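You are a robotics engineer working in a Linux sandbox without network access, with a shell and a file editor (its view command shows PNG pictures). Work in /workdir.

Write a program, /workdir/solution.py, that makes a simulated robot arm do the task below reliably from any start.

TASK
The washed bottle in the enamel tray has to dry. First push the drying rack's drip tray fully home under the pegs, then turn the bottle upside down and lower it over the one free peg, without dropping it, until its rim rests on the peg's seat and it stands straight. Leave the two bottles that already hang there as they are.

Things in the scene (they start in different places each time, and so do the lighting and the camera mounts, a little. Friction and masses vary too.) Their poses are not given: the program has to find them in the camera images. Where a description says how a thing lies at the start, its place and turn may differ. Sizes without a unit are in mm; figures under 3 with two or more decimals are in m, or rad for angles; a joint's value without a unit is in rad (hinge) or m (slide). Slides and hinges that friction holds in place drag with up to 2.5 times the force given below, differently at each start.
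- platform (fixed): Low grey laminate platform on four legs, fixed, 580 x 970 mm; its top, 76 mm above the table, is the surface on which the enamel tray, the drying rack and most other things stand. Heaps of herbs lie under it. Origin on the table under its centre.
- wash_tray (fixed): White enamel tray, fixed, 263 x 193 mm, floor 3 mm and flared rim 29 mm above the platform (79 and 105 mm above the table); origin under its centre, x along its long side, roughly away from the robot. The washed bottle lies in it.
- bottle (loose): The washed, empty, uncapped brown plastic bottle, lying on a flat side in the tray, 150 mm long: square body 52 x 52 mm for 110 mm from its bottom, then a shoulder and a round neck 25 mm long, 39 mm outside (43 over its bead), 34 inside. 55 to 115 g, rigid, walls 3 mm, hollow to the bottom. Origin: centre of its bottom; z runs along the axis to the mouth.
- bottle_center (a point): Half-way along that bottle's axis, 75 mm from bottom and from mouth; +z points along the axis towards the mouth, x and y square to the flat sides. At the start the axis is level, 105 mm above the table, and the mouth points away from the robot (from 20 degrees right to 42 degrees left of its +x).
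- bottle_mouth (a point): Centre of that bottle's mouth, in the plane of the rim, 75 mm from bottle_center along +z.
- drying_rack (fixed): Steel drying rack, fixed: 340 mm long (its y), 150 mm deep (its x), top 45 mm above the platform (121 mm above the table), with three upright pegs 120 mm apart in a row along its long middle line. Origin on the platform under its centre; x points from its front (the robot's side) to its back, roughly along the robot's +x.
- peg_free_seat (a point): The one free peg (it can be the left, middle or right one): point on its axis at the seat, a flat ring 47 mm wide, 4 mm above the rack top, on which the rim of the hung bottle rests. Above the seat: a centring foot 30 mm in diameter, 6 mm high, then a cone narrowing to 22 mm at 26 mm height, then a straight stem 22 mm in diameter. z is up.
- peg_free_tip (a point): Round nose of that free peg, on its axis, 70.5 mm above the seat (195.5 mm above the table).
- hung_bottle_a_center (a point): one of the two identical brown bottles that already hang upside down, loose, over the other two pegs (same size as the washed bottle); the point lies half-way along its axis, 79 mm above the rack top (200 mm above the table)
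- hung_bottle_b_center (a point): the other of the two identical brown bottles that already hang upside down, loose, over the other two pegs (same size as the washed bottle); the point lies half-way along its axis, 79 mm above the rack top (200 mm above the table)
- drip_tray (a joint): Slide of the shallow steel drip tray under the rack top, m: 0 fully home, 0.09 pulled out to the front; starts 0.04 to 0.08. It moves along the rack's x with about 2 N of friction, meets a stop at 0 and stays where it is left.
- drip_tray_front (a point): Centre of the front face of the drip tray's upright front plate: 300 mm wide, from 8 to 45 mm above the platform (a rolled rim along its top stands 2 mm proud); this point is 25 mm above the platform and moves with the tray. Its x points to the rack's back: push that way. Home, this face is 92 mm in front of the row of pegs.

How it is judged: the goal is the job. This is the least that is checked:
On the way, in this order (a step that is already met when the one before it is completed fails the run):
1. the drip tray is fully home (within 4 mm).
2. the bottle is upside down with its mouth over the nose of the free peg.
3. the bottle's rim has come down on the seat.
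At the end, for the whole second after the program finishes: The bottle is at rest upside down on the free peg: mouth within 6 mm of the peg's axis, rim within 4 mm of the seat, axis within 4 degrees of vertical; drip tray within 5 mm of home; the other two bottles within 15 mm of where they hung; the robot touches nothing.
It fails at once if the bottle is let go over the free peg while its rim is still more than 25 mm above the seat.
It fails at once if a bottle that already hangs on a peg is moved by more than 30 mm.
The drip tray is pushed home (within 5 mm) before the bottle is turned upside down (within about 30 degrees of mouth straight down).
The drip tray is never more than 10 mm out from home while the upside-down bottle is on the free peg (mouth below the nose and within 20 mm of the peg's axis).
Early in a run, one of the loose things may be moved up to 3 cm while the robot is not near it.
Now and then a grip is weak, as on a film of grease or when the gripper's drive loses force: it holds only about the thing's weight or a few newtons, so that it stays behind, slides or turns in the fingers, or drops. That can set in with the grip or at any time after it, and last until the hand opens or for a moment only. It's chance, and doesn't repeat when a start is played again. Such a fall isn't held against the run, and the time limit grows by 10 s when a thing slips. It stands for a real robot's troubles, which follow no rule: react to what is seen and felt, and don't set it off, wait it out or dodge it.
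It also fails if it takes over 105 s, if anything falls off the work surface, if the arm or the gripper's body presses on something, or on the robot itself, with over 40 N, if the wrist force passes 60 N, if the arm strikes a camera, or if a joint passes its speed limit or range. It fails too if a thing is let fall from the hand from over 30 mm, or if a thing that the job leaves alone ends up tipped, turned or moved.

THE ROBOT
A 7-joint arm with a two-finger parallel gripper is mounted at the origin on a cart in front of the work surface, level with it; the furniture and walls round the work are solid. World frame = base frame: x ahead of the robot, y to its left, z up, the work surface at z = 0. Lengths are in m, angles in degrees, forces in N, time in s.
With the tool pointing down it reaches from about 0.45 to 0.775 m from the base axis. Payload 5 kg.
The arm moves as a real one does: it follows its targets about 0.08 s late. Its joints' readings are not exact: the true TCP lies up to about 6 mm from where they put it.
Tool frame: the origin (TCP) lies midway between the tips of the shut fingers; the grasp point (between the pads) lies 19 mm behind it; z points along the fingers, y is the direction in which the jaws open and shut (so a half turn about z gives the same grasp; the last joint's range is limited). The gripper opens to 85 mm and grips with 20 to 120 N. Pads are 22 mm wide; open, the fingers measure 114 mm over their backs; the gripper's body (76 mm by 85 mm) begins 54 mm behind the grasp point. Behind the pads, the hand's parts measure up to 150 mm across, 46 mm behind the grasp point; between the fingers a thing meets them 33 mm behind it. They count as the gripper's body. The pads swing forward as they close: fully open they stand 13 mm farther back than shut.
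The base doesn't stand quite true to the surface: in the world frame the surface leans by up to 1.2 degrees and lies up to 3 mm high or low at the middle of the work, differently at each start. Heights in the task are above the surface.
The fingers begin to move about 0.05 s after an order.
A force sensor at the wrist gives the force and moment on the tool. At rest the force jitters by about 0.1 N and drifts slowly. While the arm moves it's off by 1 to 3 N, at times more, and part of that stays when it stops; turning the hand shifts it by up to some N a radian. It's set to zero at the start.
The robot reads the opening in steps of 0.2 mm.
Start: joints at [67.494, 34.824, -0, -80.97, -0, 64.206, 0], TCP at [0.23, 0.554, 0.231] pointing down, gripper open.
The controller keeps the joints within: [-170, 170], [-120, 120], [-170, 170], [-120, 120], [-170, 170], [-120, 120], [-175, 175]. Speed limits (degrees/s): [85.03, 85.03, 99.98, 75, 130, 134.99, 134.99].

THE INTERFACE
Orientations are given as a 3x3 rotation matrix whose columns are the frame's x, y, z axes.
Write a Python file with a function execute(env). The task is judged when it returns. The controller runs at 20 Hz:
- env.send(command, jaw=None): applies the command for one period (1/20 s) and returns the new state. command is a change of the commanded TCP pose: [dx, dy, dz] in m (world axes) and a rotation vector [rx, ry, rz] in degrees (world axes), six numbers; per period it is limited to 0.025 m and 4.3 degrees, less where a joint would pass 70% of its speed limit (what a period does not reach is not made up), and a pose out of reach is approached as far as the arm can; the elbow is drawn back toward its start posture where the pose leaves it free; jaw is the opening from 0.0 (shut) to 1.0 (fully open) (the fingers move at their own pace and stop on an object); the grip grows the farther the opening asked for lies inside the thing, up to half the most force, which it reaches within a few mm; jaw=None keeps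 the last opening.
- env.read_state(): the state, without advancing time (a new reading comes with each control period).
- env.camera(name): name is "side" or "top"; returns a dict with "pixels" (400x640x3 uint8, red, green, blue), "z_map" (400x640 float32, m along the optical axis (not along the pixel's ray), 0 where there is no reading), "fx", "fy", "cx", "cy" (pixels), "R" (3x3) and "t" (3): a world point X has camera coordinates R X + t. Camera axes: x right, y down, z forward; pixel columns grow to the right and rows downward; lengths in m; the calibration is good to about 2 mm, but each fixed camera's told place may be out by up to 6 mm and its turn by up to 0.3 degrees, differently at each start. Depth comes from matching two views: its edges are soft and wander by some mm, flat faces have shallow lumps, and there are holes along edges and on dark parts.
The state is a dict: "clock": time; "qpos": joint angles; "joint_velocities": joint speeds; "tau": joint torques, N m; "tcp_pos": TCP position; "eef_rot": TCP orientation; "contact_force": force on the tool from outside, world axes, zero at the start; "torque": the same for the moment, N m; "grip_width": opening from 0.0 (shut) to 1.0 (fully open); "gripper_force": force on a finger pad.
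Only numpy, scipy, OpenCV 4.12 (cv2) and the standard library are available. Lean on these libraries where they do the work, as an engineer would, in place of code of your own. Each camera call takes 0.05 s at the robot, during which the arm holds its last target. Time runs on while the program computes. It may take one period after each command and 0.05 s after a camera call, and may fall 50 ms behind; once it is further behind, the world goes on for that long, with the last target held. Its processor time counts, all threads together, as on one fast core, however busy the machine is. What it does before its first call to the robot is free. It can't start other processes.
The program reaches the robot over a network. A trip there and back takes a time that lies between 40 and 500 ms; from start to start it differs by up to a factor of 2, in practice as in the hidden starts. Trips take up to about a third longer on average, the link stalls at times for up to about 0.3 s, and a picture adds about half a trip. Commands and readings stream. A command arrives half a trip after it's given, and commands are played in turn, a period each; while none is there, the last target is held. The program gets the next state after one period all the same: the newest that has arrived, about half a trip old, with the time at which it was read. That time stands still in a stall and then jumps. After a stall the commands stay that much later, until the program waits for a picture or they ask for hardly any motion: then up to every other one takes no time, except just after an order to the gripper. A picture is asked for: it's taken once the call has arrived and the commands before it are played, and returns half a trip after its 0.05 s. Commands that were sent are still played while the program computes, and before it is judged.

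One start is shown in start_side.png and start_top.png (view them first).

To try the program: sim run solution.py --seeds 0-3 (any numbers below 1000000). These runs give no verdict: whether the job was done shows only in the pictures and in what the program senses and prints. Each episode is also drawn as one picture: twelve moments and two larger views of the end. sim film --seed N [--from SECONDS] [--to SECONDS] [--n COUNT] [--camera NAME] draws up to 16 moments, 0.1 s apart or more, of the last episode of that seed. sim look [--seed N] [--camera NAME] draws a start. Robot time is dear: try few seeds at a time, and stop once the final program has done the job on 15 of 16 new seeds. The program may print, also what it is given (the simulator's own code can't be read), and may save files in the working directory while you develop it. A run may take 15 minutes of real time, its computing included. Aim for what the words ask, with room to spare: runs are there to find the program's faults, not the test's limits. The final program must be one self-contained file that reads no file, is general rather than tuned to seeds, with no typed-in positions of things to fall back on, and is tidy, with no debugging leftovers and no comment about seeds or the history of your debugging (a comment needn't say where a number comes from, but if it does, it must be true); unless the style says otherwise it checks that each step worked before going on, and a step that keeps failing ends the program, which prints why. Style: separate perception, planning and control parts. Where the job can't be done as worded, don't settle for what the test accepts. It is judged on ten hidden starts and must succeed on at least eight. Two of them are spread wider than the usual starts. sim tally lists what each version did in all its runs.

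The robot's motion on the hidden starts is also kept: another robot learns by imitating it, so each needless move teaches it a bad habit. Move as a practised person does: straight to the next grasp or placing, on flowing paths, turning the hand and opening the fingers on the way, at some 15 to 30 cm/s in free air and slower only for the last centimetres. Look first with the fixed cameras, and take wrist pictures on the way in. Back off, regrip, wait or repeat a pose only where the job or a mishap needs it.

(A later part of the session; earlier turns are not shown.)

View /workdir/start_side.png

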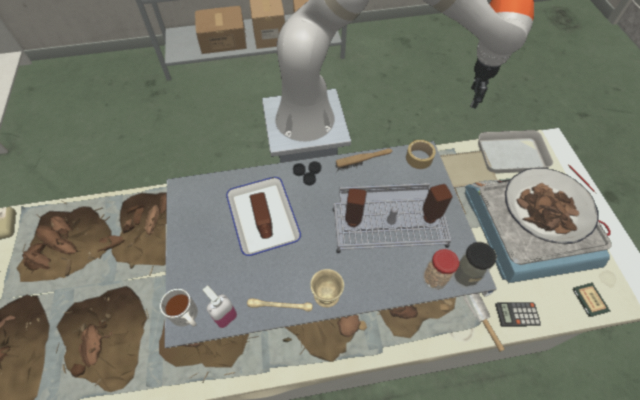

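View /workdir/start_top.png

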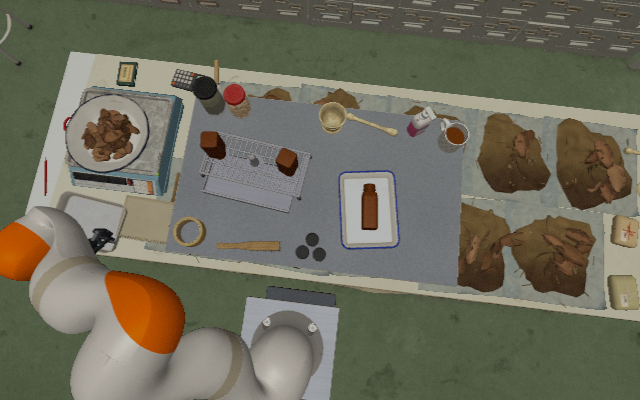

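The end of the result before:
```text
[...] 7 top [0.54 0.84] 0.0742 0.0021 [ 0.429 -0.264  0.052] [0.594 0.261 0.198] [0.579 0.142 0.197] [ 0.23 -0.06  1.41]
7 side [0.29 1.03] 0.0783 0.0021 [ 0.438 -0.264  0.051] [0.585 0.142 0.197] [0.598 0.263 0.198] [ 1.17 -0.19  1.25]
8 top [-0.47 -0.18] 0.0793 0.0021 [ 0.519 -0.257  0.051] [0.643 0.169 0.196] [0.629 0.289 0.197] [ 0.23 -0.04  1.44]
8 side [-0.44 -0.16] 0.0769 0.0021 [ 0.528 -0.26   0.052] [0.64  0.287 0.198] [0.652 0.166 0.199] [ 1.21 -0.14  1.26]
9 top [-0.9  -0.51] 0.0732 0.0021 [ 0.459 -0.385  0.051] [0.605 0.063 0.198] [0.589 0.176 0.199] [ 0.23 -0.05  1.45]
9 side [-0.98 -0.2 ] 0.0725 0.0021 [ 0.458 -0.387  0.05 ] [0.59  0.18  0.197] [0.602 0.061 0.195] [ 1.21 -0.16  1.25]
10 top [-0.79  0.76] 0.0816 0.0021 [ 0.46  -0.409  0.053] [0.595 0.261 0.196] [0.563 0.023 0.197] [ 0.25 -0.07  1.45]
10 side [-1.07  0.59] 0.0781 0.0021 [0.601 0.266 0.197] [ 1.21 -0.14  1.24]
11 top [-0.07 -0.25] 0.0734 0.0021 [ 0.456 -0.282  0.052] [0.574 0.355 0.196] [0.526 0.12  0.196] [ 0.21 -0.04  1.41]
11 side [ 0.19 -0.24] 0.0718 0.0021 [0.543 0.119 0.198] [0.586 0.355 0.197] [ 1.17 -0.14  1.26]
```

```bash
cd /workdir; mkdir -p log; cat > exp1.py <<'E'
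import numpy as np, pickle
from scipy.spatial.transform import Rotation as Ro, Slerp
def tool(yaw,tilt,flip):
    R=Ro.from_euler('ZY',[yaw,-tilt],degrees=True).as_matrix()@np.diag([1,-1,-1.])
    return R@np.diag([-1,-1,1.]) if flip else R
def execute(env):
    s=env.read_state(); L=[]; C=[s['tcp_pos'].copy(),s['eef_rot'].copy()]; pics=[]
    def step(p,R,jaw=None):
        c=np.r_[p-C[0],Ro.from_matrix(R@C[1].T).as_rotvec(degrees=True)]
        s=env.send(c,jaw); C[0]=p;C[1]=R; L.append((c,p,R,jaw,s)); return s
    def go(p,R,T,jaw=None):
        p=np.array(p);p0,R0=C; sl=Slerp([0,1],Ro.from_matrix([R0,R])); n=int(T*20)
        for i in range(1,n+1):
            u=i/n;u=u*u*(3-2*u); step(p0+(p-p0)*u,sl(u).as_matrix(),jaw)
    def hold(n,jaw=None):
        for i in range(n): step(C[0],C[1],jaw)
    def pic(): pics.append((len(L),env.camera('side'),env.camera('top'),env.read_state()))
    ex=np.array([.985,-.174,0]); ey=np.array([.174,.985,0]); home=np.array([.468,.18,.108])+.06*ey
    R=tool(-10,0,0)
    go(home-.115*ex+[0,0,.1],R,2.5,0.); go(home-.115*ex,R,1); hold(10)
    go(home-.03*ex,R,1.5); f0=L[-1][4]['contact_force']
    for i in range(90):
        s=step(C[0]+ex*.0004,R)
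        if -s['contact_force']@ex>12: break
    hold(14); go(C[0]-.02*ex+[0,0,.03],R,.6); go(C[0]+[0,0,.2],R,1.2,1.);
    go([.45,-.33,.25],tool(20,20,0),3.); hold(20); pic()
    go([.52,-.15,.42],tool(-10,45,0)@Ro.from_euler('z',90,degrees=True).as_matrix(),3.,.6)
    go([.58,.14,.42],tool(-25,70,1),3.); hold(30); pic()
    pickle.dump((L,pics),open('/workdir/log/exp1.pkl','wb'))
E
sim run exp1.py --seeds 0; ls pics
cat > a2.py <<'E'
import numpy as np,pickle
np.set_printoptions(precision=1,suppress=True,linewidth=220)
L,p=pickle.load(open('log/exp1.pkl','rb'))
for i,(c,p,R,j,s) in enumerate(L):
    if i%4==0 or 78<i<190 and (i%2==0 or abs(s['contact_force'][0])>6): print(i,'%.2f'%s['clock'],p*1e3,(s['tcp_pos']-p)*1e3,s['qpos'],s['contact_force'],'%.2f %.1f'%(s['grip_width'],s['gripper_force']))
E
python3 a2.py
```

```text
seed 0: ran (25.2 s)
  peaks (forces smoothed over 0.04 s; joint_speed as a share of its limit): {'wrist_N': 50.28, 'joint_speed': 0.7}
seed 0 drawn, picture: /workdir/pics/film_13_0.png
1 run
all_side.png
all_top.png
film_13_0.png
z.png
0 0.00 [229.8 553.9 231.3] [-0.2  0.3  0. ] [ 67.5  34.8   0.  -81.   -0.   64.2   0. ] [0. 0. 0.] 1.00 0.0
4 0.15 [233.5 546.  230.7] [-3.8  8.3  0.7] [ 67.5  34.8  -0.  -81.   -0.   64.2   0. ] [-0.   0.1 -0.1] 1.00 0.0
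8 0.33 [241.2 529.  229.3] [-10.5  22.7   1.7] [ 67.4  34.6  -0.2 -81.4   0.1  64.    0.4] [-0.6  0.9  0.2] 0.76 0.0
12 0.52 [252.4 504.8 227.4] [-17.   37.    2.9] [ 67.1  33.7  -0.8 -82.9   0.5  63.3   2. ] [-0.2  0.9 -0.5] 0.44 0.0
16 0.72 [266.  475.1 225.1] [-21.9  47.8   3.8] [ 66.3  32.2  -2.  -85.7   1.2  62.1   4.9] [-1.  -0.3 -0. ] 0.07 0.0
20 0.95 [281.3 441.8 222.4] [-23.1  50.4   4. ] [ 65.1  29.8  -3.9 -90.    2.2  60.2   9.5] [-0.5 -0.8 -0.9] 0.00 0.0
24 1.11 [297.4 406.7 219.7] [-27.9  60.9   4.8] [ 64.   28.1  -5.3 -93.1   2.9  58.9  13. ] [ 0.5  0.6 -0.1] 0.00 0.0
28 1.34 [313.5 371.6 216.9] [-25.8  56.3   4.5] [ 62.   25.6  -7.7 -97.6   4.   57.   18.6] [-0.2  0.7 -1.8] 0.00 0.0
32 1.52 [328.8 338.3 214.3] [-26.2  57.3   4.5] [  60.1   23.9   -9.6 -100.9    4.7   55.6   22.9] [-0.1  0.6  0.3] 0.00 0.0
36 1.74 [342.4 308.6 211.9] [-22.6  49.5   3.9] [  57.7   22.2  -11.7 -104.1    5.4   54.3   27.6] [ 1.1 -0.2  0.2] 0.00 0.0
40 1.94 [353.6 284.4 210. ] [-19.   41.6   3.3] [  55.3   21.   -13.5 -106.4    6.    53.2   31.5] [ 2.4 -1.  -0.5] 0.00 0.0
44 2.11 [361.4 267.4 208.7] [-16.1  35.2   2.8] [  53.4   20.4  -14.8 -107.8    6.4   52.6   34.2] [ 0.9 -0.8  0.3] 0.00 0.0
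48 2.36 [365.  259.5 208. ] [-8.6 18.7  1.5] [  51.4   19.8  -16.2 -109.1    6.9   52.    36.9] [ 0.5 -0.7 -0.4] 0.00 0.0
52 2.53 [365.2 259.1 201.9] [-2.8  6.2  6.6] [  50.1   19.6  -16.6 -109.6    7.    51.7   38.4] [-0.5 -1.6  0.2] 0.00 0.0
56 2.73 [365.2 259.1 179.8] [-0.1  0.2 28.1] [  48.9   19.5  -16.2 -109.9    6.8   51.6   39.3] [ 1.2 -1.1 -0.3] 0.00 0.0
60 2.91 [365.2 259.1 150.5] [ 0.   0.  49.9] [  48.4   20.1  -15.7 -110.3    6.9   50.5   39.3] [ 1.2 -1.5  0.7] 0.00 0.0
64 3.12 [365.2 259.1 123.6] [ 0.1  0.1 53.1] [  47.7   22.4  -14.9 -111.4    7.7   47.1   38.6] [ 1.4 -1.  -0.1] 0.00 0.0
68 3.33 [365.2 259.1 108.7] [ 0.   0.  36.3] [  46.4   25.7  -13.5 -112.5    8.6   42.7   37.9] [ 1.3 -1.7 -0.8] 0.00 0.0
72 3.49 [365.2 259.1 108. ] [-0.  -0.  16.3] [  45.7   28.   -12.6 -113.1    9.2   39.8   37.4] [ 1.2 -0.3 -1.1] 0.00 0.0
76 3.74 [365.2 259.1 108. ] [-0.1 -0.1  0.4] [  44.8   29.8  -11.6 -113.4    9.4   37.7   37.3] [ 0.8 -1.3 -0.7] 0.00 0.0
80 3.94 [365.4 259.1 108. ] [-0.3  0.  -0. ] [  44.8   29.8  -11.6 -113.4    9.4   37.6   37.3] [ 0.8 -1.  -0.2] 0.00 0.0
82 4.05 [367.5 258.7 108. ] [-2.3  0.4 -0. ] [  44.8   29.8  -11.6 -113.4    9.4   37.6   37.3] [ 0.9 -1.1 -0.2] 0.00 0.0
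84 4.11 [371.4 258.  108. ] [-6.2  1.1  0. ] [  44.8   29.8  -11.6 -113.4    9.4   37.6   37.3] [ 0.9 -0.9 -0. ] 0.00 0.0
86 4.25 [376.7 257.1 108. ] [-10.8   1.9  -0. ] [  44.7   29.9  -11.6 -113.4    9.4   37.6   37.2] [ 0.6 -1.2  0.2] 0.00 0.0
88 4.34 [383.2 255.9 108. ] [-15.2   2.7   0. ] [  44.5   30.   -11.6 -113.1    9.4   37.8   37. ] [ 1.2 -1.3 -0.4] 0.00 0.0
90 4.42 [390.7 254.6 108. ] [-20.6   3.7  -0. ] [  44.3   30.2  -11.5 -112.8    9.4   37.9   36.9] [-0.3 -0.9 -0.3] 0.00 0.0
92 4.54 [398.7 253.2 108. ] [-24.6   4.3   0. ] [  43.8   30.4  -11.4 -112.4    9.3   38.1   36.6] [ 0.3 -0.5 -0.2] 0.00 0.0
94 4.66 [407.  251.7 108. ] [-26.7   4.7   0. ] [  43.2   30.8  -11.4 -111.6    9.4   38.4   36. ] [ 0.9 -1.5 -0.2] 0.00 0.0
96 4.72 [415.4 250.2 108. ] [-30.5   5.4   0. ] [  42.7   31.1  -11.3 -111.     9.3   38.7   35.7] [ 0.9 -1.1  0.1] 0.00 0.0
98 4.84 [423.4 248.8 108. ] [-29.6   5.3   0. ] [  41.6   31.7  -10.9 -109.9    9.1   39.2   35.2] [ 0.7 -1.2 -0.1] 0.00 0.0
100 4.93 [430.8 247.5 108. ] [-29.6   5.3   0. ] [  40.8   32.2  -10.8 -109.     9.    39.6   34.7] [ 1.5 -0.2  0.2] 0.00 0.0
102 5.04 [437.3 246.4 108. ] [-27.1   4.8   0. ] [  39.8   32.8  -10.5 -107.8    8.8   40.2   34.2] [ 0.7 -1.6 -0.4] 0.00 0.0
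104 5.10 [442.7 245.4 108. ] [-27.9   4.9  -0. ] [  39.2   33.1  -10.3 -107.2    8.7   40.5   33.9] [-2.6  0.6  0.2] 0.00 2.0
106 5.25 [446.5 244.7 108. ] [-20.    3.4  -0.1] [  37.9   33.9   -9.9 -105.6    8.4   41.2   33.3] [-2.7 -3.4  1.8] 0.00 1.7
108 5.35 [448.6 244.4 108. ] [-15.1   2.5  -0.1] [  37.1   34.4   -9.6 -104.7    8.2   41.6   33. ] [-2.6 -2.6  2.2] 0.00 1.7
110 5.43 [449.3 244.3 108. ] [-10.7   1.7  -0.1] [  36.5   34.8   -9.4 -104.     8.    42.    32.8] [-2.8 -3.2  1.6] 0.00 1.6
112 5.55 [450.1 244.1 108. ] [-5.9  0.8 -0.1] [  35.8   35.2   -9.1 -103.2    7.8   42.3   32.6] [-2.5 -3.2  2.1] 0.00 1.6
114 5.64 [450.9 244.  108. ] [-3.8  0.4 -0.1] [  35.4   35.4   -8.8 -102.8    7.5   42.5   32.6] [-2.7 -3.3  1. ] 0.00 1.5
116 5.74 [451.6 243.8 108. ] [-3.2  0.3 -0.1] [  35.1   35.4   -8.5 -102.6    7.3   42.6   32.7] [-2.2 -3.4  1.4] 0.00 1.5
118 5.85 [452.4 243.7 108. ] [-3.1  0.3 -0.1] [  34.7   35.5   -8.2 -102.4    7.    42.6   32.9] [-2.5 -3.5  1. ] 0.00 1.5
120 5.92 [453.2 243.6 108. ] [-3.4  0.3 -0.1] [  34.6   35.5   -8.  -102.4    6.9   42.6   33. ] [-2.4 -3.5  1.4] 0.00 1.5
122 6.05 [454.  243.4 108. ] [-3.1  0.3 -0.1] [  34.2   35.6   -7.7 -102.2    6.6   42.7   33.1] [-2.7 -3.6  1.4] 0.00 1.5
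124 6.15 [454.8 243.3 108. ] [-3.1  0.3 -0.1] [  34.    35.6   -7.4 -102.1    6.3   42.7   33.3] [-2.6 -3.2  1. ] 0.00 1.5
126 6.24 [455.6 243.1 108. ] [-3.2  0.3 -0.1] [  33.7   35.7   -7.2 -102.     6.2   42.8   33.4] [-2.8 -3.2  1.1] 0.00 1.5
128 6.35 [456.4 243.  108. ] [-3.1  0.3 -0.1] [  33.5   35.7   -6.9 -101.9    5.9   42.8   33.5] [-2.7 -3.4  1.6] 0.00 1.5
130 6.46 [457.2 242.9 108. ] [-3.   0.3 -0.1] [  33.2   35.8   -6.7 -101.8    5.7   42.9   33.6] [-2.6 -3.3  1.1] 0.00 1.5
132 6.55 [458.  242.7 108. ] [-3.1  0.3 -0.1] [  33.    35.8   -6.5 -101.7    5.5   42.9   33.7] [-2.9 -3.5  1.1] 0.00 1.5
134 6.60 [458.7 242.6 108. ] [-3.5  0.4 -0.1] [  32.9   35.8   -6.3 -101.6    5.5   42.9   33.7] [-2.7 -3.5  1.2] 0.00 1.5
136 6.74 [459.5 242.4 108. ] [-3.2  0.3 -0.1] [  32.6   35.9   -6.  -101.4    5.2   43.    33.9] [-2.7 -3.4  1.4] 0.00 1.5
138 6.85 [460.3 242.3 108. ] [-3.1  0.3 -0.1] [  32.4   36.    -5.8 -101.3    5.    43.    34. ] [-2.3 -3.2  1.4] 0.00 1.5
140 6.94 [461.1 242.2 108. ] [-3.2  0.3 -0.1] [  32.2   36.    -5.6 -101.2    4.9   43.1   34. ] [-2.7 -3.1  1.3] 0.00 1.5
142 7.03 [461.9 242.  108. ] [-3.3  0.3 -0.1] [  32.    36.    -5.5 -101.1    4.7   43.1   34.1] [-2.6 -3.4  1.2] 0.00 1.5
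144 7.13 [462.7 241.9 108. ] [-3.2  0.3 -0.1] [  31.8   36.1   -5.3 -101.     4.6   43.2   34.2] [-2.9 -3.3  1.6] 0.00 1.5
146 7.21 [463.5 241.7 108. ] [-3.4  0.3 -0.1] [  31.6   36.1   -5.2 -100.9    4.4   43.2   34.2] [-2.8 -3.3  1.5] 0.00 1.5
148 7.34 [464.3 241.6 108. ] [-3.2  0.3 -0.1] [  31.4   36.2   -4.9 -100.8    4.2   43.3   34.3] [-2.3 -3.4  1.1] 0.00 1.5
150 7.46 [465.  241.5 108. ] [-3.   0.3 -0.1] [  31.2   36.3   -4.7 -100.6    4.1   43.3   34.4] [-2.7 -3.2  1.3] 0.00 1.5
152 7.54 [465.8 241.3 108. ] [-3.2  0.3 -0.1] [  31.    36.3   -4.6 -100.5    4.    43.4   34.4] [-2.4 -3.   1.3] 0.00 1.5
154 7.65 [466.6 241.2 108. ] [-3.1  0.3 -0.1] [  30.9   36.4   -4.4 -100.4    3.8   43.4   34.5] [-2.7 -3.6  1.3] 0.00 1.5
156 7.75 [467.4 241.  108. ] [-3.1  0.3 -0.1] [  30.7   36.4   -4.3 -100.3    3.7   43.5   34.6] [-2.7 -3.1  1.1] 0.00 1.5
158 7.84 [468.2 240.9 108. ] [-3.2  0.3 -0.1] [  30.5   36.5   -4.1 -100.2    3.6   43.5   34.6] [-2.4 -3.2  1.3] 0.00 1.5
160 7.95 [469.  240.8 108. ] [-3.1  0.3 -0.1] [  30.4   36.5   -4.  -100.1    3.5   43.6   34.6] [-2.6 -3.3  1.3] 0.00 1.5
162 8.05 [469.8 240.6 108. ] [-3.3  0.3 -0.1] [  30.2   36.6   -3.9 -100.     3.3   43.6   34.7] [-8.2 -1.9  3.7] 0.00 4.4
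163 8.10 [470.2 240.6 108. ] [-3.6  0.3 -0.1] [ 30.1  36.6  -3.8 -99.9   3.3  43.7  34.7] [-11.9  -1.2   6.3] 0.00 6.3
164 8.13 [470.6 240.5 108. ] [-3.9  0.4 -0.2] [ 30.1  36.6  -3.7 -99.9   3.3  43.7  34.7] [-14.6  -1.    7.5] 0.00 7.6
165 8.18 [470.6 240.5 108. ] [-3.8  0.4 -0.2] [ 30.   36.7  -3.7 -99.8   3.2  43.8  34.7] [-18.5  -0.2  10.1] 0.00 9.6
166 8.23 [470.6 240.5 108. ] [-3.7  0.3 -0.2] [ 29.9  36.7  -3.6 -99.8   3.2  43.8  34.7] [-22.4   0.6  12.6] 0.00 11.7
167 8.28 [470.6 240.5 108. ] [-3.6  0.3 -0.2] [ 29.9  36.7  -3.5 -99.7   3.1  43.9  34.8] [-26.5   1.2  14.8] 0.00 13.7
168 8.35 [470.6 240.5 108. ] [-3.5  0.3 -0.3] [ 29.8  36.8  -3.4 -99.7   3.1  44.   34.8] [-32.1   1.9  18.5] 0.00 16.4
169 8.40 [470.6 240.5 108. ] [-3.4  0.3 -0.3] [ 29.7  36.8  -3.3 -99.6   3.   44.   34.8] [-35.9   2.8  20.9] 0.00 18.5
170 8.46 [470.6 240.5 108. ] [-3.3  0.2 -0.3] [ 29.6  36.8  -3.3 -99.5   3.   44.1  34.8] [-40.5   3.8  23.8] 0.00 20.9
171 8.50 [470.6 240.5 108. ] [-3.3  0.2 -0.3] [ 29.6  36.8  -3.2 -99.5   2.9  44.1  34.8] [-41.7   4.   25. ] 0.00 21.6
172 8.52 [470.6 240.5 108. ] [-3.3  0.2 -0.3] [ 29.6  36.8  -3.2 -99.5   2.9  44.2  34.8] [-42.2   3.9  25.1] 0.00 21.7
173 8.52 [470.6 240.5 108. ] [-3.3  0.2 -0.3] [ 29.6  36.8  -3.2 -99.5   2.9  44.2  34.8] [-42.2   3.9  25.1] 0.00 21.7
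174 8.61 [470.6 240.5 108. ] [-3.3  0.2 -0.3] [ 29.5  36.8  -3.1 -99.5   2.8  44.2  34.9] [-42.4   3.7  25.5] 0.00 21.8
175 8.66 [470.6 240.5 108. ] [-3.3  0.2 -0.3] [ 29.5  36.8  -3.  -99.5   2.8  44.2  34.9] [-42.3   3.7  25.3] 0.00 21.8
176 8.75 [470.6 240.5 108. ] [-3.3  0.2 -0.3] [ 29.4  36.8  -2.9 -99.5   2.7  44.2  35. ] [-42.3   3.7  25.3] 0.00 21.7
177 8.78 [470.6 240.5 108. ] [-3.3  0.2 -0.3] [ 29.4  36.8  -2.9 -99.5   2.7  44.2  35. ] [-42.1   3.8  25.3] 0.00 21.7
178 8.83 [470.6 240.5 108. ] [-3.3  0.2 -0.3] [ 29.3  36.8  -2.8 -99.5   2.6  44.2  35.1] [-42.2   3.7  25.5] 0.00 21.7
179 8.88 [470.2 240.6 108.6] [-2.9  0.2 -0.9] [ 29.3  36.8  -2.8 -99.5   2.6  44.2  35.1] [-42.2   3.7  25.3] 0.00 21.7
180 8.93 [469.1 240.7 110.2] [-1.8 -0.  -2.5] [ 29.2  36.8  -2.7 -99.5   2.5  44.2  35.1] [-42.3   3.8  25.3] 0.00 21.7
181 9.00 [467.5 241.  112.7] [-0.2 -0.3 -5. ] [ 29.2  36.8  -2.7 -99.5   2.5  44.2  35.2] [-42.1   3.8  25.4] 0.00 21.7
182 9.05 [465.5 241.4 115.8] [ 1.9 -0.7 -8.1] [ 29.2  36.8  -2.6 -99.5   2.4  44.2  35.2] [-42.1   3.7  25.4] 0.00 21.6
183 9.09 [463.1 241.8 119.3] [  4.2  -1.1 -11.6] [ 29.1  36.8  -2.6 -99.5   2.4  44.1  35.2] [-42.1   3.9  25.5] 0.00 21.6
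184 9.14 [460.7 242.2 123. ] [  6.6  -1.5 -15.3] [ 29.1  36.8  -2.5 -99.5   2.3  44.1  35.3] [-42.    4.   25.6] 0.00 21.6
185 9.21 [458.3 242.7 126.7] [  8.9  -1.9 -18.8] [ 29.1  36.8  -2.5 -99.5   2.3  44.2  35.3] [-37.6   3.3  15.8] 0.00 19.4
186 9.26 [456.  243.1 130.2] [ 10.9  -2.3 -21.7] [ 29.1  36.7  -2.5 -99.6   2.2  44.1  35.4] [-23.4   4.1 -12.9] 0.00 12.5
187 9.31 [453.9 243.4 133.3] [ 12.6  -2.6 -23.4] [ 29.1  36.5  -2.5 -99.7   2.2  44.1  35.5] [-10.    0.5 -13.1] 0.00 5.6
188 9.33 [452.3 243.7 135.8] [ 13.9  -2.9 -24.6] [ 29.1  36.3  -2.5 -99.8   2.1  44.2  35.6] [-4.  -0.6 -7. ] 0.00 2.7
192 9.54 [450.9 244.  141.9] [  8.   -1.4 -16.1] [  29.7   34.2   -2.4 -100.8    1.9   45.1   36.4] [ 1.2 -1.  -0.9] 0.00 0.0
196 9.75 [450.9 244.  169.2] [  0.8  -0.  -32.3] [  30.1   32.5   -2.2 -101.5    1.7   46.    37. ] [ 0.4 -1.3  0.5] 0.00 0.0
200 9.94 [450.9 244.  213.2] [ -0.1  -0.1 -67.3] [  30.    31.6   -2.1 -101.4    1.5   47.1   37.2] [ 0.5 -0.3 -2. ] 0.27 0.0
204 10.15 [450.9 244.  262.8] [ -0.   -0.  -84.1] [  30.    28.6   -2.1 -100.2    1.3   51.2   37.4] [ 0.9  0.5 -1.9] 0.64 0.0
208 10.34 [450.9 244.  306.8] [  0.1   0.1 -84.1] [ 30.   25.   -2.  -98.1   1.   56.9  37.6] [ 0.8 -1.7 -1.3] 0.95 0.0
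212 10.50 [450.9 244.  334.1] [  0.1   0.1 -72.3] [ 29.9  22.3  -2.  -95.6   0.8  62.1  37.7] [ 1.4 -1.7  1.4] 1.00 0.0
216 10.73 [450.9 242.1 337.7] [  0.2   1.9 -26. ] [ 29.9  19.5  -1.9 -91.8   0.7  68.7  37.9] [ 1.7 -2.   1.1] 1.00 0.0
220 10.93 [450.8 227.9 335.5] [ 0.2 16.1 -0.2] [ 29.8  18.4  -1.7 -89.7   0.6  71.9  37.9] [ 1.2 -1.7  1. ] 1.00 0.0
224 11.15 [450.8 201.5 331.5] [ 0.1 38.2  5.8] [ 29.4  17.9  -1.7 -90.    0.5  72.   37.4] [ 0.4 -0.2 -0.3] 1.00 0.0
228 11.32 [450.7 164.8 325.9] [ 0.1 60.5  9.3] [ 28.2  16.8  -1.9 -91.7   0.3  70.8  35.3] [-0.2 -0.8  0.2] 1.00 0.0
232 11.55 [450.7 120.  319. ] [ 0.2 73.5 11.3] [ 25.7  14.6  -2.6 -95.4   0.2  68.3  30.5] [ 0.6 -0.7 -0.2] 1.00 0.0
236 11.72 [450.6  69.1 311.2] [ 0.3 92.8 14.2] [ 23.   12.6  -3.4 -98.7   0.1  65.9  25.4] [ 0.6 -1.8  0.7] 1.00 0.0
240 11.93 [450.5  14.  302.7] [  0.3 100.6  15.4] [  18.8   10.1   -4.8 -103.     0.5   62.4   17.2] [ 2.1 -2.   0.7] 1.00 0.0
244 12.14 [450.4 -43.  294. ] [  0.4 101.7  15.6] [  13.5    8.    -6.9 -107.     1.6   58.5    6.4] [ 1.9 -1.  -0.5] 1.00 0.0
248 12.33 [ 450.3 -100.1  285.3] [  0.4 105.7  16.2] [   8.1    7.    -9.3 -109.7    3.5   55.2   -5.2] [1.2 0.2 1.1] 1.00 0.0
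252 12.55 [ 450.3 -155.1  276.8] [ 0.3 98.8 15.1] [   1.3    7.2  -12.  -111.4    7.2   52.1  -20. ] [0.5 1.  1.3] 1.00 0.0
256 12.72 [ 450.2 -206.   269. ] [  0.3 102.4  15.7] [  -4.5    8.4  -13.7 -111.6   11.    50.4  -32.2] [-0.2 -1.9 -0.1] 1.00 0.0
260 12.95 [ 450.1 -250.8  262.1] [ 0.3 83.7 12.8] [ -12.8   11.4  -15.2 -110.2   16.9   49.4  -48.9] [ 0.7 -1.8  1.3] 1.00 0.0
264 13.12 [ 450.1 -287.5  256.5] [ 0.2 78.6 12.1] [ -18.5   14.1  -15.7 -108.2   21.    49.7  -59.5] [-0.3  0.1  0.8] 1.00 0.0
268 13.35 [ 450.  -313.9  252.5] [ 0.2 54.   8.3] [ -26.3   18.   -14.5 -104.8   25.2   50.8  -70.9] [ 2.1 -1.   0.6] 1.00 0.0
272 13.55 [ 450.  -328.1  250.3] [ 0.1 33.8  5.2] [ -31.8   20.9  -12.9 -101.9   27.3   52.   -77.6] [ 0.3 -0.1  0.4] 1.00 0.0
276 13.75 [ 450. -330.  250.] [-0.  11.9  1.8] [-35.8  23.  -11.3 -99.6  28.3  52.8 -81.6] [ 0.4 -0.7  0.6] 1.00 0.0
280 13.93 [ 450. -330.  250.] [-0.1  1.2  0.2] [-38.   24.  -10.  -98.5  28.3  53.2 -83. ] [ 0.2 -1.4  0.4] 1.00 0.0
284 14.15 [ 450. -330.  250.] [-0. -0. -0.] [-39.2  24.   -8.6 -98.3  27.7  53.  -82.8] [ 0.6 -0.1  0.4] 1.00 0.0
288 14.35 [ 450. -330.  250.] [ 0. -0. -0.] [-40.1  24.   -7.5 -98.3  27.2  52.9 -82.4] [ 0.6 -0.4  0.5] 1.00 0.0
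292 14.51 [ 450. -330.  250.] [ 0. -0. -0.] [-40.7  23.9  -6.6 -98.3  26.7  52.7 -82. ] [ 0.6 -0.2  0.5] 1.00 0.0
296 15.57 [ 450.2 -329.4  250.6] [-0.2 -0.6 -0.6] [-42.6  23.9  -4.2 -98.3  25.5  52.4 -81.1] [ 0.6 -0.5  0.6] 1.00 0.0
300 15.79 [ 452.  -325.   254.8] [-1.9 -5.  -4.8] [-42.6  23.9  -4.2 -98.3  25.5  52.4 -81.1] [ 0.9 -0.3  0.3] 1.00 0.0
304 15.99 [ 455.2 -316.7  262.6] [ -4.5 -11.5 -10.9] [-43.1  23.6  -3.6 -98.5  25.6  52.4 -79.9] [ 0.4 -0.6  0.5] 0.69 0.0
308 16.22 [ 459.7 -305.2  273.4] [ -6.3 -16.1 -15.3] [-43.6  22.8  -2.9 -99.1  26.8  52.5 -76.2] [ 1.  -1.3 -0. ] 0.60 0.0
312 16.40 [ 465.1 -291.1  286.7] [ -8.2 -21.2 -20.1] [ -43.8   21.6   -2.4 -100.    28.6   52.4  -71.4] [-0.4 -1.8  0.9] 0.60 0.0
316 16.61 [ 471.3 -275.1  301.8] [-10.2 -26.2 -24.8] [ -43.8   20.    -2.1 -101.2   30.8   52.2  -65.5] [ 0.8 -0.7  0.7] 0.60 0.0
320 16.82 [ 478.  -257.9  318.1] [-11.2 -29.  -27.4] [ -43.6   17.8   -1.7 -103.1   33.8   51.3  -57.7] [ 1.3 -0.7  1.4] 0.60 0.0
324 17.01 [ 485. -240.  335.] [-12.1 -31.2 -29.5] [ -43.1   15.2   -1.4 -105.4   36.9   49.9  -49. ] [ 1.2 -2.5  0.9] 0.60 0.0
328 17.19 [ 492.  -222.1  351.9] [-12.8 -33.2 -31.3] [ -42.2   12.3   -1.1 -107.8   39.8   47.8  -39.6] [ 1.1 -2.4  0.5] 0.60 0.0
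332 17.40 [ 498.7 -204.9  368.2] [-12.3 -31.8 -29.9] [ -40.3    8.8   -0.9 -110.7   42.5   44.6  -27.8] [-0.1 -1.6 -0. ] 0.60 0.0
336 17.62 [ 504.9 -188.9  383.3] [-11.  -28.5 -26.9] [ -37.8    5.    -0.3 -113.4   43.9   40.4  -13.9] [ 1.1 -0.3  0.1] 0.60 0.0
340 17.77 [ 510.3 -174.8  396.6] [-11.5 -29.7 -28. ] [ -36.     2.5    0.4 -114.9   43.5   37.2   -3.2] [-0.3 -1.9 -0.4] 0.60 0.0
344 18.00 [ 514.8 -163.3  407.4] [ -8.9 -22.8 -21.6] [ -33.5   -0.8    2.2 -116.6   40.3   32.4   14.9] [-1.  -1.1 -0.3] 0.60 0.0
348 18.21 [ 518.  -155.   415.2] [ -6.6 -16.9 -16.1] [ -31.9   -3.     4.6 -117.2   34.8   28.9   32. ] [-0.9 -2.8 -0.4] 0.60 0.0
352 18.38 [ 519.8 -150.6  419.4] [ -4.8 -12.2 -11.6] [ -31.3   -4.3    6.6 -117.3   29.4   27.    44.9] [ 0.7 -1.5  1.6] 0.60 0.0
356 18.61 [ 520.2 -149.1  420. ] [-1.7 -4.7 -3.5] [ -30.8   -5.3    8.9 -117.2   22.9   25.6   58.9] [-0.4 -1.2  0.1] 0.60 0.0
360 18.81 [ 521.7 -141.9  420. ] [-1.8 -8.4 -0.3] [ -30.3   -5.6    9.5 -117.    19.9   25.3   64.6] [ 0.2 -1.3  0.6] 0.60 0.0
364 18.97 [ 524.4 -128.5  420. ] [ -4.2 -20.3   0. ] [ -30.    -5.7    9.4 -117.2   19.6   25.1   65.6] [-0.3 -2.5 -0.1] 0.60 0.0
368 19.21 [ 528.3 -110.   420. ] [ -6.  -29.2   0. ] [ -28.8   -6.2    9.6 -118.1   19.8   23.4   69.6] [-0.9 -2.5  1. ] 0.60 0.0
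372 19.38 [533.  -87.4 420. ] [ -8.2 -40.    0. ] [ -27.9   -6.7   10.3 -119.3   19.8   21.2   74.7] [-1.1 -3.  -1. ] 0.60 0.0
376 19.60 [538.3 -61.6 420. ] [ -2.5 -45.9   6.6] [ -28.9   -7.    14.4 -119.7   17.7   18.3   86.2] [ 0.2 -2.  -1. ] 0.60 0.0
380 19.81 [544.  -33.8 420. ] [  5.1 -51.   13.4] [ -32.4   -6.9   21.8 -119.7   12.    15.2  102.7] [-0.5 -2.6 -0.7] 0.60 0.0
384 19.98 [550.  -5. 420.] [  8.7 -61.7  18. ] [ -38.1   -7.    30.4 -119.7    4.9   12.9  118.3] [-0.4 -3.1 -0.4] 0.60 0.0
388 20.19 [556.   23.8 420. ] [ 12.3 -69.9  22.6] [ -49.4   -7.7   44.7 -119.7   -4.7   10.6  137.8] [-0.6 -2.1  0.5] 0.60 0.0
392 20.39 [561.7  51.6 420. ] [ 13.2 -80.8  26.1] [ -61.3   -9.6   58.2 -119.7   -8.9    9.   150.7] [-0.6 -1.9 -0.1] 0.60 0.0
396 20.61 [567.   77.4 420. ] [ 15.6 -81.3  29.3] [ -73.7  -14.9   72.  -119.7   -6.1    6.8  161.8] [ 0.6 -1.9 -1.1] 0.60 0.0
400 20.81 [571.7 100.  420. ] [ 16.5 -76.7  28.2] [ -79.6  -22.1   79.2 -119.7    1.8    5.1  169.9] [-1.6 -2.1 -0.2] 0.60 0.0
404 20.98 [575.6 118.5 420. ] [ 16.6 -73.5  27.1] [ -81.9  -28.8   82.2 -119.1   12.7    5.   172.5] [-0.6 -3.  -1.3] 0.60 0.0
408 21.17 [578.3 131.9 420. ] [ 18.1 -66.4  27. ] [ -83.1  -35.6   83.4 -117.9   24.6    6.3  173.3] [ 0.4 -1.6 -0.6] 0.60 0.0
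412 21.40 [579.8 139.1 420. ] [ 21.  -52.7  26.9] [ -84.1  -43.9   83.1 -116.1   37.7    9.5  173.8] [-0.6 -0.1 -1.3] 0.60 0.0
416 21.61 [580. 140. 420.] [ 23.4 -40.9  26.9] [ -84.7  -49.9   81.9 -114.7   46.1   12.9  174. ] [-0.6 -0.4 -1.1] 0.60 0.0
420 21.82 [580. 140. 420.] [ 24.6 -35.2  26.8] [ -85.1  -53.    81.  -114.    50.1   14.9  174.1] [-0.1 -0.7 -0.9] 0.60 0.0
424 22.00 [580. 140. 420.] [ 24.7 -34.8  26.8] [ -85.1  -53.3   80.9 -113.9   50.4   15.1  174.1] [-0.8 -1.3 -0.7] 0.60 0.0
428 22.15 [580. 140. 420.] [ 24.7 -34.8  26.8] [ -85.1  -53.3   80.9 -113.9   50.4   15.1  174.1] [-0.9 -1.2 -0.9] 0.60 0.0
432 22.38 [580. 140. 420.] [ 24.7 -34.8  26.8] [ -85.1  -53.3   80.9 -113.9   50.4   15.1  174.1] [-0.5 -1.3 -0.8] 0.60 0.0
436 22.61 [580. 140. 420.] [ 24.7 -34.8  26.8] [ -85.1  -53.3   80.9 -113.9   50.4   15.1  174.1] [-0.8 -1.3 -0.9] 0.60 0.0
440 22.76 [580. 140. 420.] [ 24.7 -34.8  26.8] [ -85.1  -53.3   80.9 -113.9   50.4   15.1  174.1] [-0.9 -1.2 -0.8] 0.60 0.0
444 22.98 [580. 140. 420.] [ 24.7 -34.8  26.8] [ -85.1  -53.3   80.9 -113.9   50.4   15.1  174.1] [-0.6 -1.1 -0.8] 0.60 0.0
```

View /workdir/pics/film_13_0.png

```bash
cd /workdir; cat > a3.py <<'E'
import numpy as np,pickle,cv2
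np.set_printoptions(precision=3,suppress=True,linewidth=220)
L,pics=pickle.load(open('log/exp1.pkl','rb'))
cv2.imwrite('pics/z.png',cv2.resize(np.vstack([np.hstack([p[1]['pixels'],p[2]['pixels']]) for p in pics])[...,::-1],None,fx=1.5,fy=1.5))
def rz(a): c,s=np.cos(a),np.sin(a); return np.array([[c,-s,0],[s,c,0],[0,0,1]])
def ry(a): c,s=np.cos(a),np.sin(a); return np.array([[c,0,s],[0,1,0],[-s,0,c]])
def fk(q,Lt=.3):
    R=np.eye(3);p=np.array([0,0,.36]);ax=[];ps=[]
    for i,a in enumerate(q):
        if i%2==0: ax.append(R[:,2]);ps.append(p);R=R@rz(a)
        else:
            sg=-1 if i==3 else 1
            ax.append(sg*R[:,1]);ps.append(p);R=R@ry(sg*a);p=p+R[:,2]*{1:.42,3:.4,5:Lt}[i]
    J=np.array([np.r_[np.cross(a,p-o),a] for a,o in zip(ax,ps)]).T
    return p,R,J
if __name__=='__main__':
  for i in (0,100,290,340,440):
    s=L[i][4];p,R,J=fk(np.radians(s['qpos'])); print((p-s['tcp_pos'])@R*1e3,(R.T@s['eef_rot']).ravel())
  q0=np.array([67.494, 34.824, -0, -80.97, -0, 64.206, 0])
  for i in list(range(20,420,8)):
    s=L[i][4];q=s['qpos'];p,R,J=fk(np.radians(q)); n=np.linalg.svd(J)[2][-1]; n*=np.sign(n[2])
    v=s['joint_velocities']
    print(i,n,'null v %.2f'%(n@v),'q3 term %.2f'%(-n[2]*q[2]),'all %.2f'%(n@(q0-q)), 'ratio %.2f'%(n@v/(-n[2]*q[2])))
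E
python3 a3.py
```

View /workdir/pics/z.png

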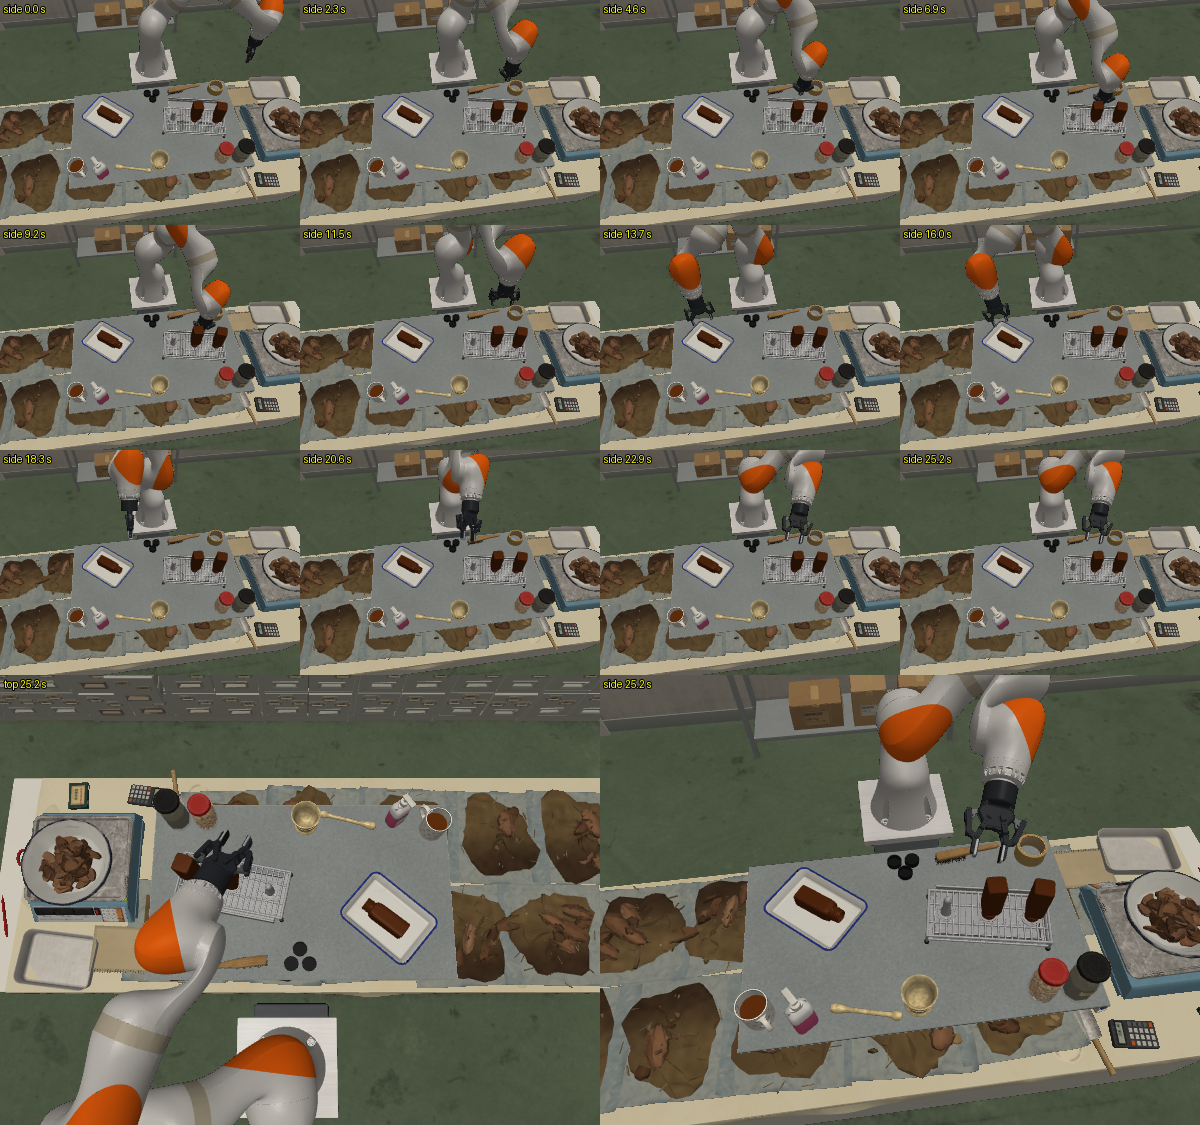

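```text
[-0.  -0.   0.6] [-1. -0.  0.  0. -1.  0.  0.  0.  1.]
[-0.  -0.   0.6] [-1. -0.  0.  0. -1.  0.  0.  0.  1.]
[ 0.  -0.   0.6] [-1. -0. -0.  0. -1.  0. -0.  0.  1.]
[-0.  -0.   0.6] [-1. -0.  0.  0. -1.  0.  0.  0.  1.]
[0.  0.  0.6] [-1.  0. -0. -0. -1. -0. -0. -0.  1.]
20 [-0.504 -0.017  0.701 -0.    -0.402 -0.01   0.304] null v 1.82 q3 term 2.70 all -0.63 ratio 0.67
28 [-0.537 -0.031  0.702  0.    -0.363 -0.017  0.293] null v 3.67 q3 term 5.41 all -1.95 ratio 0.68
36 [-0.563 -0.044  0.702  0.    -0.33  -0.022  0.28 ] null v 4.84 q3 term 8.24 all -4.00 ratio 0.59
44 [-0.576 -0.053  0.702 -0.    -0.313 -0.024  0.272] null v 3.33 q3 term 10.37 all -6.08 ratio 0.32
52 [-0.581 -0.058  0.701 -0.    -0.307 -0.026  0.27 ] null v 6.99 q3 term 11.62 all -7.93 ratio 0.60
60 [-0.577 -0.056  0.696  0.    -0.317 -0.026  0.279] null v 1.49 q3 term 10.92 all -9.99 ratio 0.14
68 [-0.527 -0.055  0.644 -0.    -0.417 -0.037  0.36 ] null v 5.94 q3 term 8.68 all -13.78 ratio 0.68
76 [-0.484 -0.049  0.594  0.    -0.485 -0.042  0.416] null v 0.80 q3 term 6.90 all -16.36 ratio 0.12
84 [-0.483 -0.049  0.594  0.    -0.486 -0.042  0.417] null v 0.01 q3 term 6.87 all -16.41 ratio 0.00
92 [-0.48  -0.049  0.594  0.    -0.489 -0.042  0.417] null v 0.30 q3 term 6.77 all -16.60 ratio 0.04
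100 [-0.471 -0.048  0.595 -0.    -0.498 -0.042  0.415] null v 3.41 q3 term 6.40 all -17.28 ratio 0.53
108 [-0.46  -0.044  0.597 -0.    -0.508 -0.039  0.412] null v 4.28 q3 term 5.75 all -18.59 ratio 0.74
116 [-0.455 -0.039  0.598 -0.    -0.513 -0.036  0.411] null v 4.80 q3 term 5.09 all -20.12 ratio 0.94
124 [-0.454 -0.034  0.599  0.    -0.514 -0.031  0.41 ] null v 4.23 q3 term 4.43 all -21.83 ratio 0.95
132 [-0.454 -0.03   0.599  0.    -0.515 -0.027  0.41 ] null v 3.70 q3 term 3.87 all -23.28 ratio 0.96
140 [-0.453 -0.026  0.6   -0.    -0.516 -0.024  0.41 ] null v 3.18 q3 term 3.39 all -24.52 ratio 0.94
148 [-0.452 -0.023  0.6    0.    -0.517 -0.021  0.409] null v 2.82 q3 term 2.95 all -25.61 ratio 0.95
156 [-0.451 -0.02   0.6   -0.    -0.518 -0.018  0.409] null v 2.42 q3 term 2.57 all -26.57 ratio 0.94
164 [-0.45  -0.018  0.601  0.    -0.519 -0.016  0.408] null v 2.15 q3 term 2.24 all -27.36 ratio 0.96
172 [-0.45  -0.015  0.603 -0.    -0.518 -0.014  0.407] null v 1.90 q3 term 1.92 all -28.07 ratio 0.99
180 [-0.45  -0.013  0.603  0.    -0.518 -0.012  0.407] null v 1.64 q3 term 1.66 all -28.77 ratio 0.99
188 [-0.453 -0.011  0.605 -0.    -0.514 -0.011  0.404] null v 1.37 q3 term 1.48 all -29.39 ratio 0.92
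196 [-0.483 -0.01   0.632 -0.    -0.473 -0.008  0.379] null v 1.22 q3 term 1.40 all -30.08 ratio 0.87
204 [-0.516 -0.009  0.672  0.    -0.413 -0.006  0.333] null v 1.08 q3 term 1.38 all -30.03 ratio 0.78
212 [-0.562 -0.007  0.724  0.    -0.311 -0.003  0.254] null v 0.93 q3 term 1.42 all -29.07 ratio 0.65
220 [-0.583 -0.006  0.747  0.    -0.248 -0.002  0.203] null v 0.82 q3 term 1.30 all -28.31 ratio 0.63
228 [-0.595 -0.006  0.746  0.    -0.23  -0.001  0.192] null v 0.89 q3 term 1.44 all -28.72 ratio 0.62
236 [-0.629 -0.008  0.739  0.    -0.182 -0.     0.158] null v 1.55 q3 term 2.51 all -29.64 ratio 0.62
244 [-0.662 -0.011  0.729  0.    -0.127 -0.003  0.114] null v 1.84 q3 term 5.06 all -31.54 ratio 0.36
252 [-0.668 -0.018  0.725 -0.    -0.126 -0.011  0.113] null v 5.02 q3 term 8.69 all -32.98 ratio 0.58
260 [-0.637 -0.034  0.722 -0.    -0.201 -0.04   0.172] null v 1.16 q3 term 11.01 all -29.69 ratio 0.11
268 [-0.588 -0.047  0.714  0.    -0.288 -0.084  0.23 ] null v 8.24 q3 term 10.33 all -23.18 ratio 0.80
276 [-0.553 -0.043  0.707  0.    -0.339 -0.11   0.256] null v 9.27 q3 term 8.00 all -20.40 ratio 1.16
284 [-0.546 -0.034  0.705  0.    -0.35  -0.11   0.262] null v 8.33 q3 term 6.09 all -22.41 ratio 1.37
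292 [-0.547 -0.026  0.704  0.    -0.351 -0.106  0.263] null v 7.47 q3 term 4.68 all -25.03 ratio 1.60
300 [-0.547 -0.016  0.704 -0.    -0.353 -0.101  0.266] null v 1.61 q3 term 2.97 all -28.10 ratio 0.54
308 [-0.556 -0.011  0.708 -0.    -0.338 -0.102  0.255] null v 5.75 q3 term 2.04 all -32.62 ratio 2.82
316 [-0.578 -0.007  0.716  0.    -0.3   -0.107  0.226] null v 4.88 q3 term 1.48 all -40.23 ratio 3.29
324 [-0.615 -0.004  0.725  0.    -0.235 -0.102  0.177] null v 4.64 q3 term 0.99 all -51.24 ratio 4.70
332 [-0.659 -0.002  0.726 -0.    -0.147 -0.071  0.111] null v 0.25 q3 term 0.62 all -62.52 ratio 0.39
340 [-0.695  0.     0.716  0.    -0.05  -0.022  0.039] null v -0.38 q3 term -0.28 all -70.53 ratio 1.38
348 [-0.716 -0.003  0.69   0.     0.081  0.023 -0.068] null v -3.28 q3 term -3.14 all -74.30 ratio 1.04
356 [-0.711 -0.01   0.664 -0.     0.173  0.027 -0.149] null v -7.19 q3 term -5.92 all -70.43 ratio 1.21
364 [-0.708 -0.012  0.657 -0.     0.193  0.025 -0.167] null v -6.53 q3 term -6.19 all -67.54 ratio 1.05
372 [-0.693 -0.015  0.635 -0.     0.255  0.029 -0.224] null v -6.69 q3 term -6.54 all -60.28 ratio 1.02
380 [-0.645 -0.031  0.587 -0.     0.363  0.018 -0.328] null v -0.67 q3 term -12.77 all -48.29 ratio 0.05
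388 [-0.486 -0.064  0.423 -0.     0.559 -0.008 -0.518] null v -1.58 q3 term -18.91 all -4.91 ratio 0.08
396 [-0.093 -0.074  0.041 -0.     0.72  -0.009 -0.682] null v -2.67 q3 term -2.93 all 94.52 ratio 0.91
404 [ 0.017  0.059  0.023 -0.    -0.721 -0.014  0.69 ] null v -44.47 q3 term -1.93 all -106.38 ratio 23.07
412 [ 0.023  0.131  0.073 -0.    -0.73  -0.084  0.661] null v -40.76 q3 term -6.07 all -84.23 ratio 6.72
```

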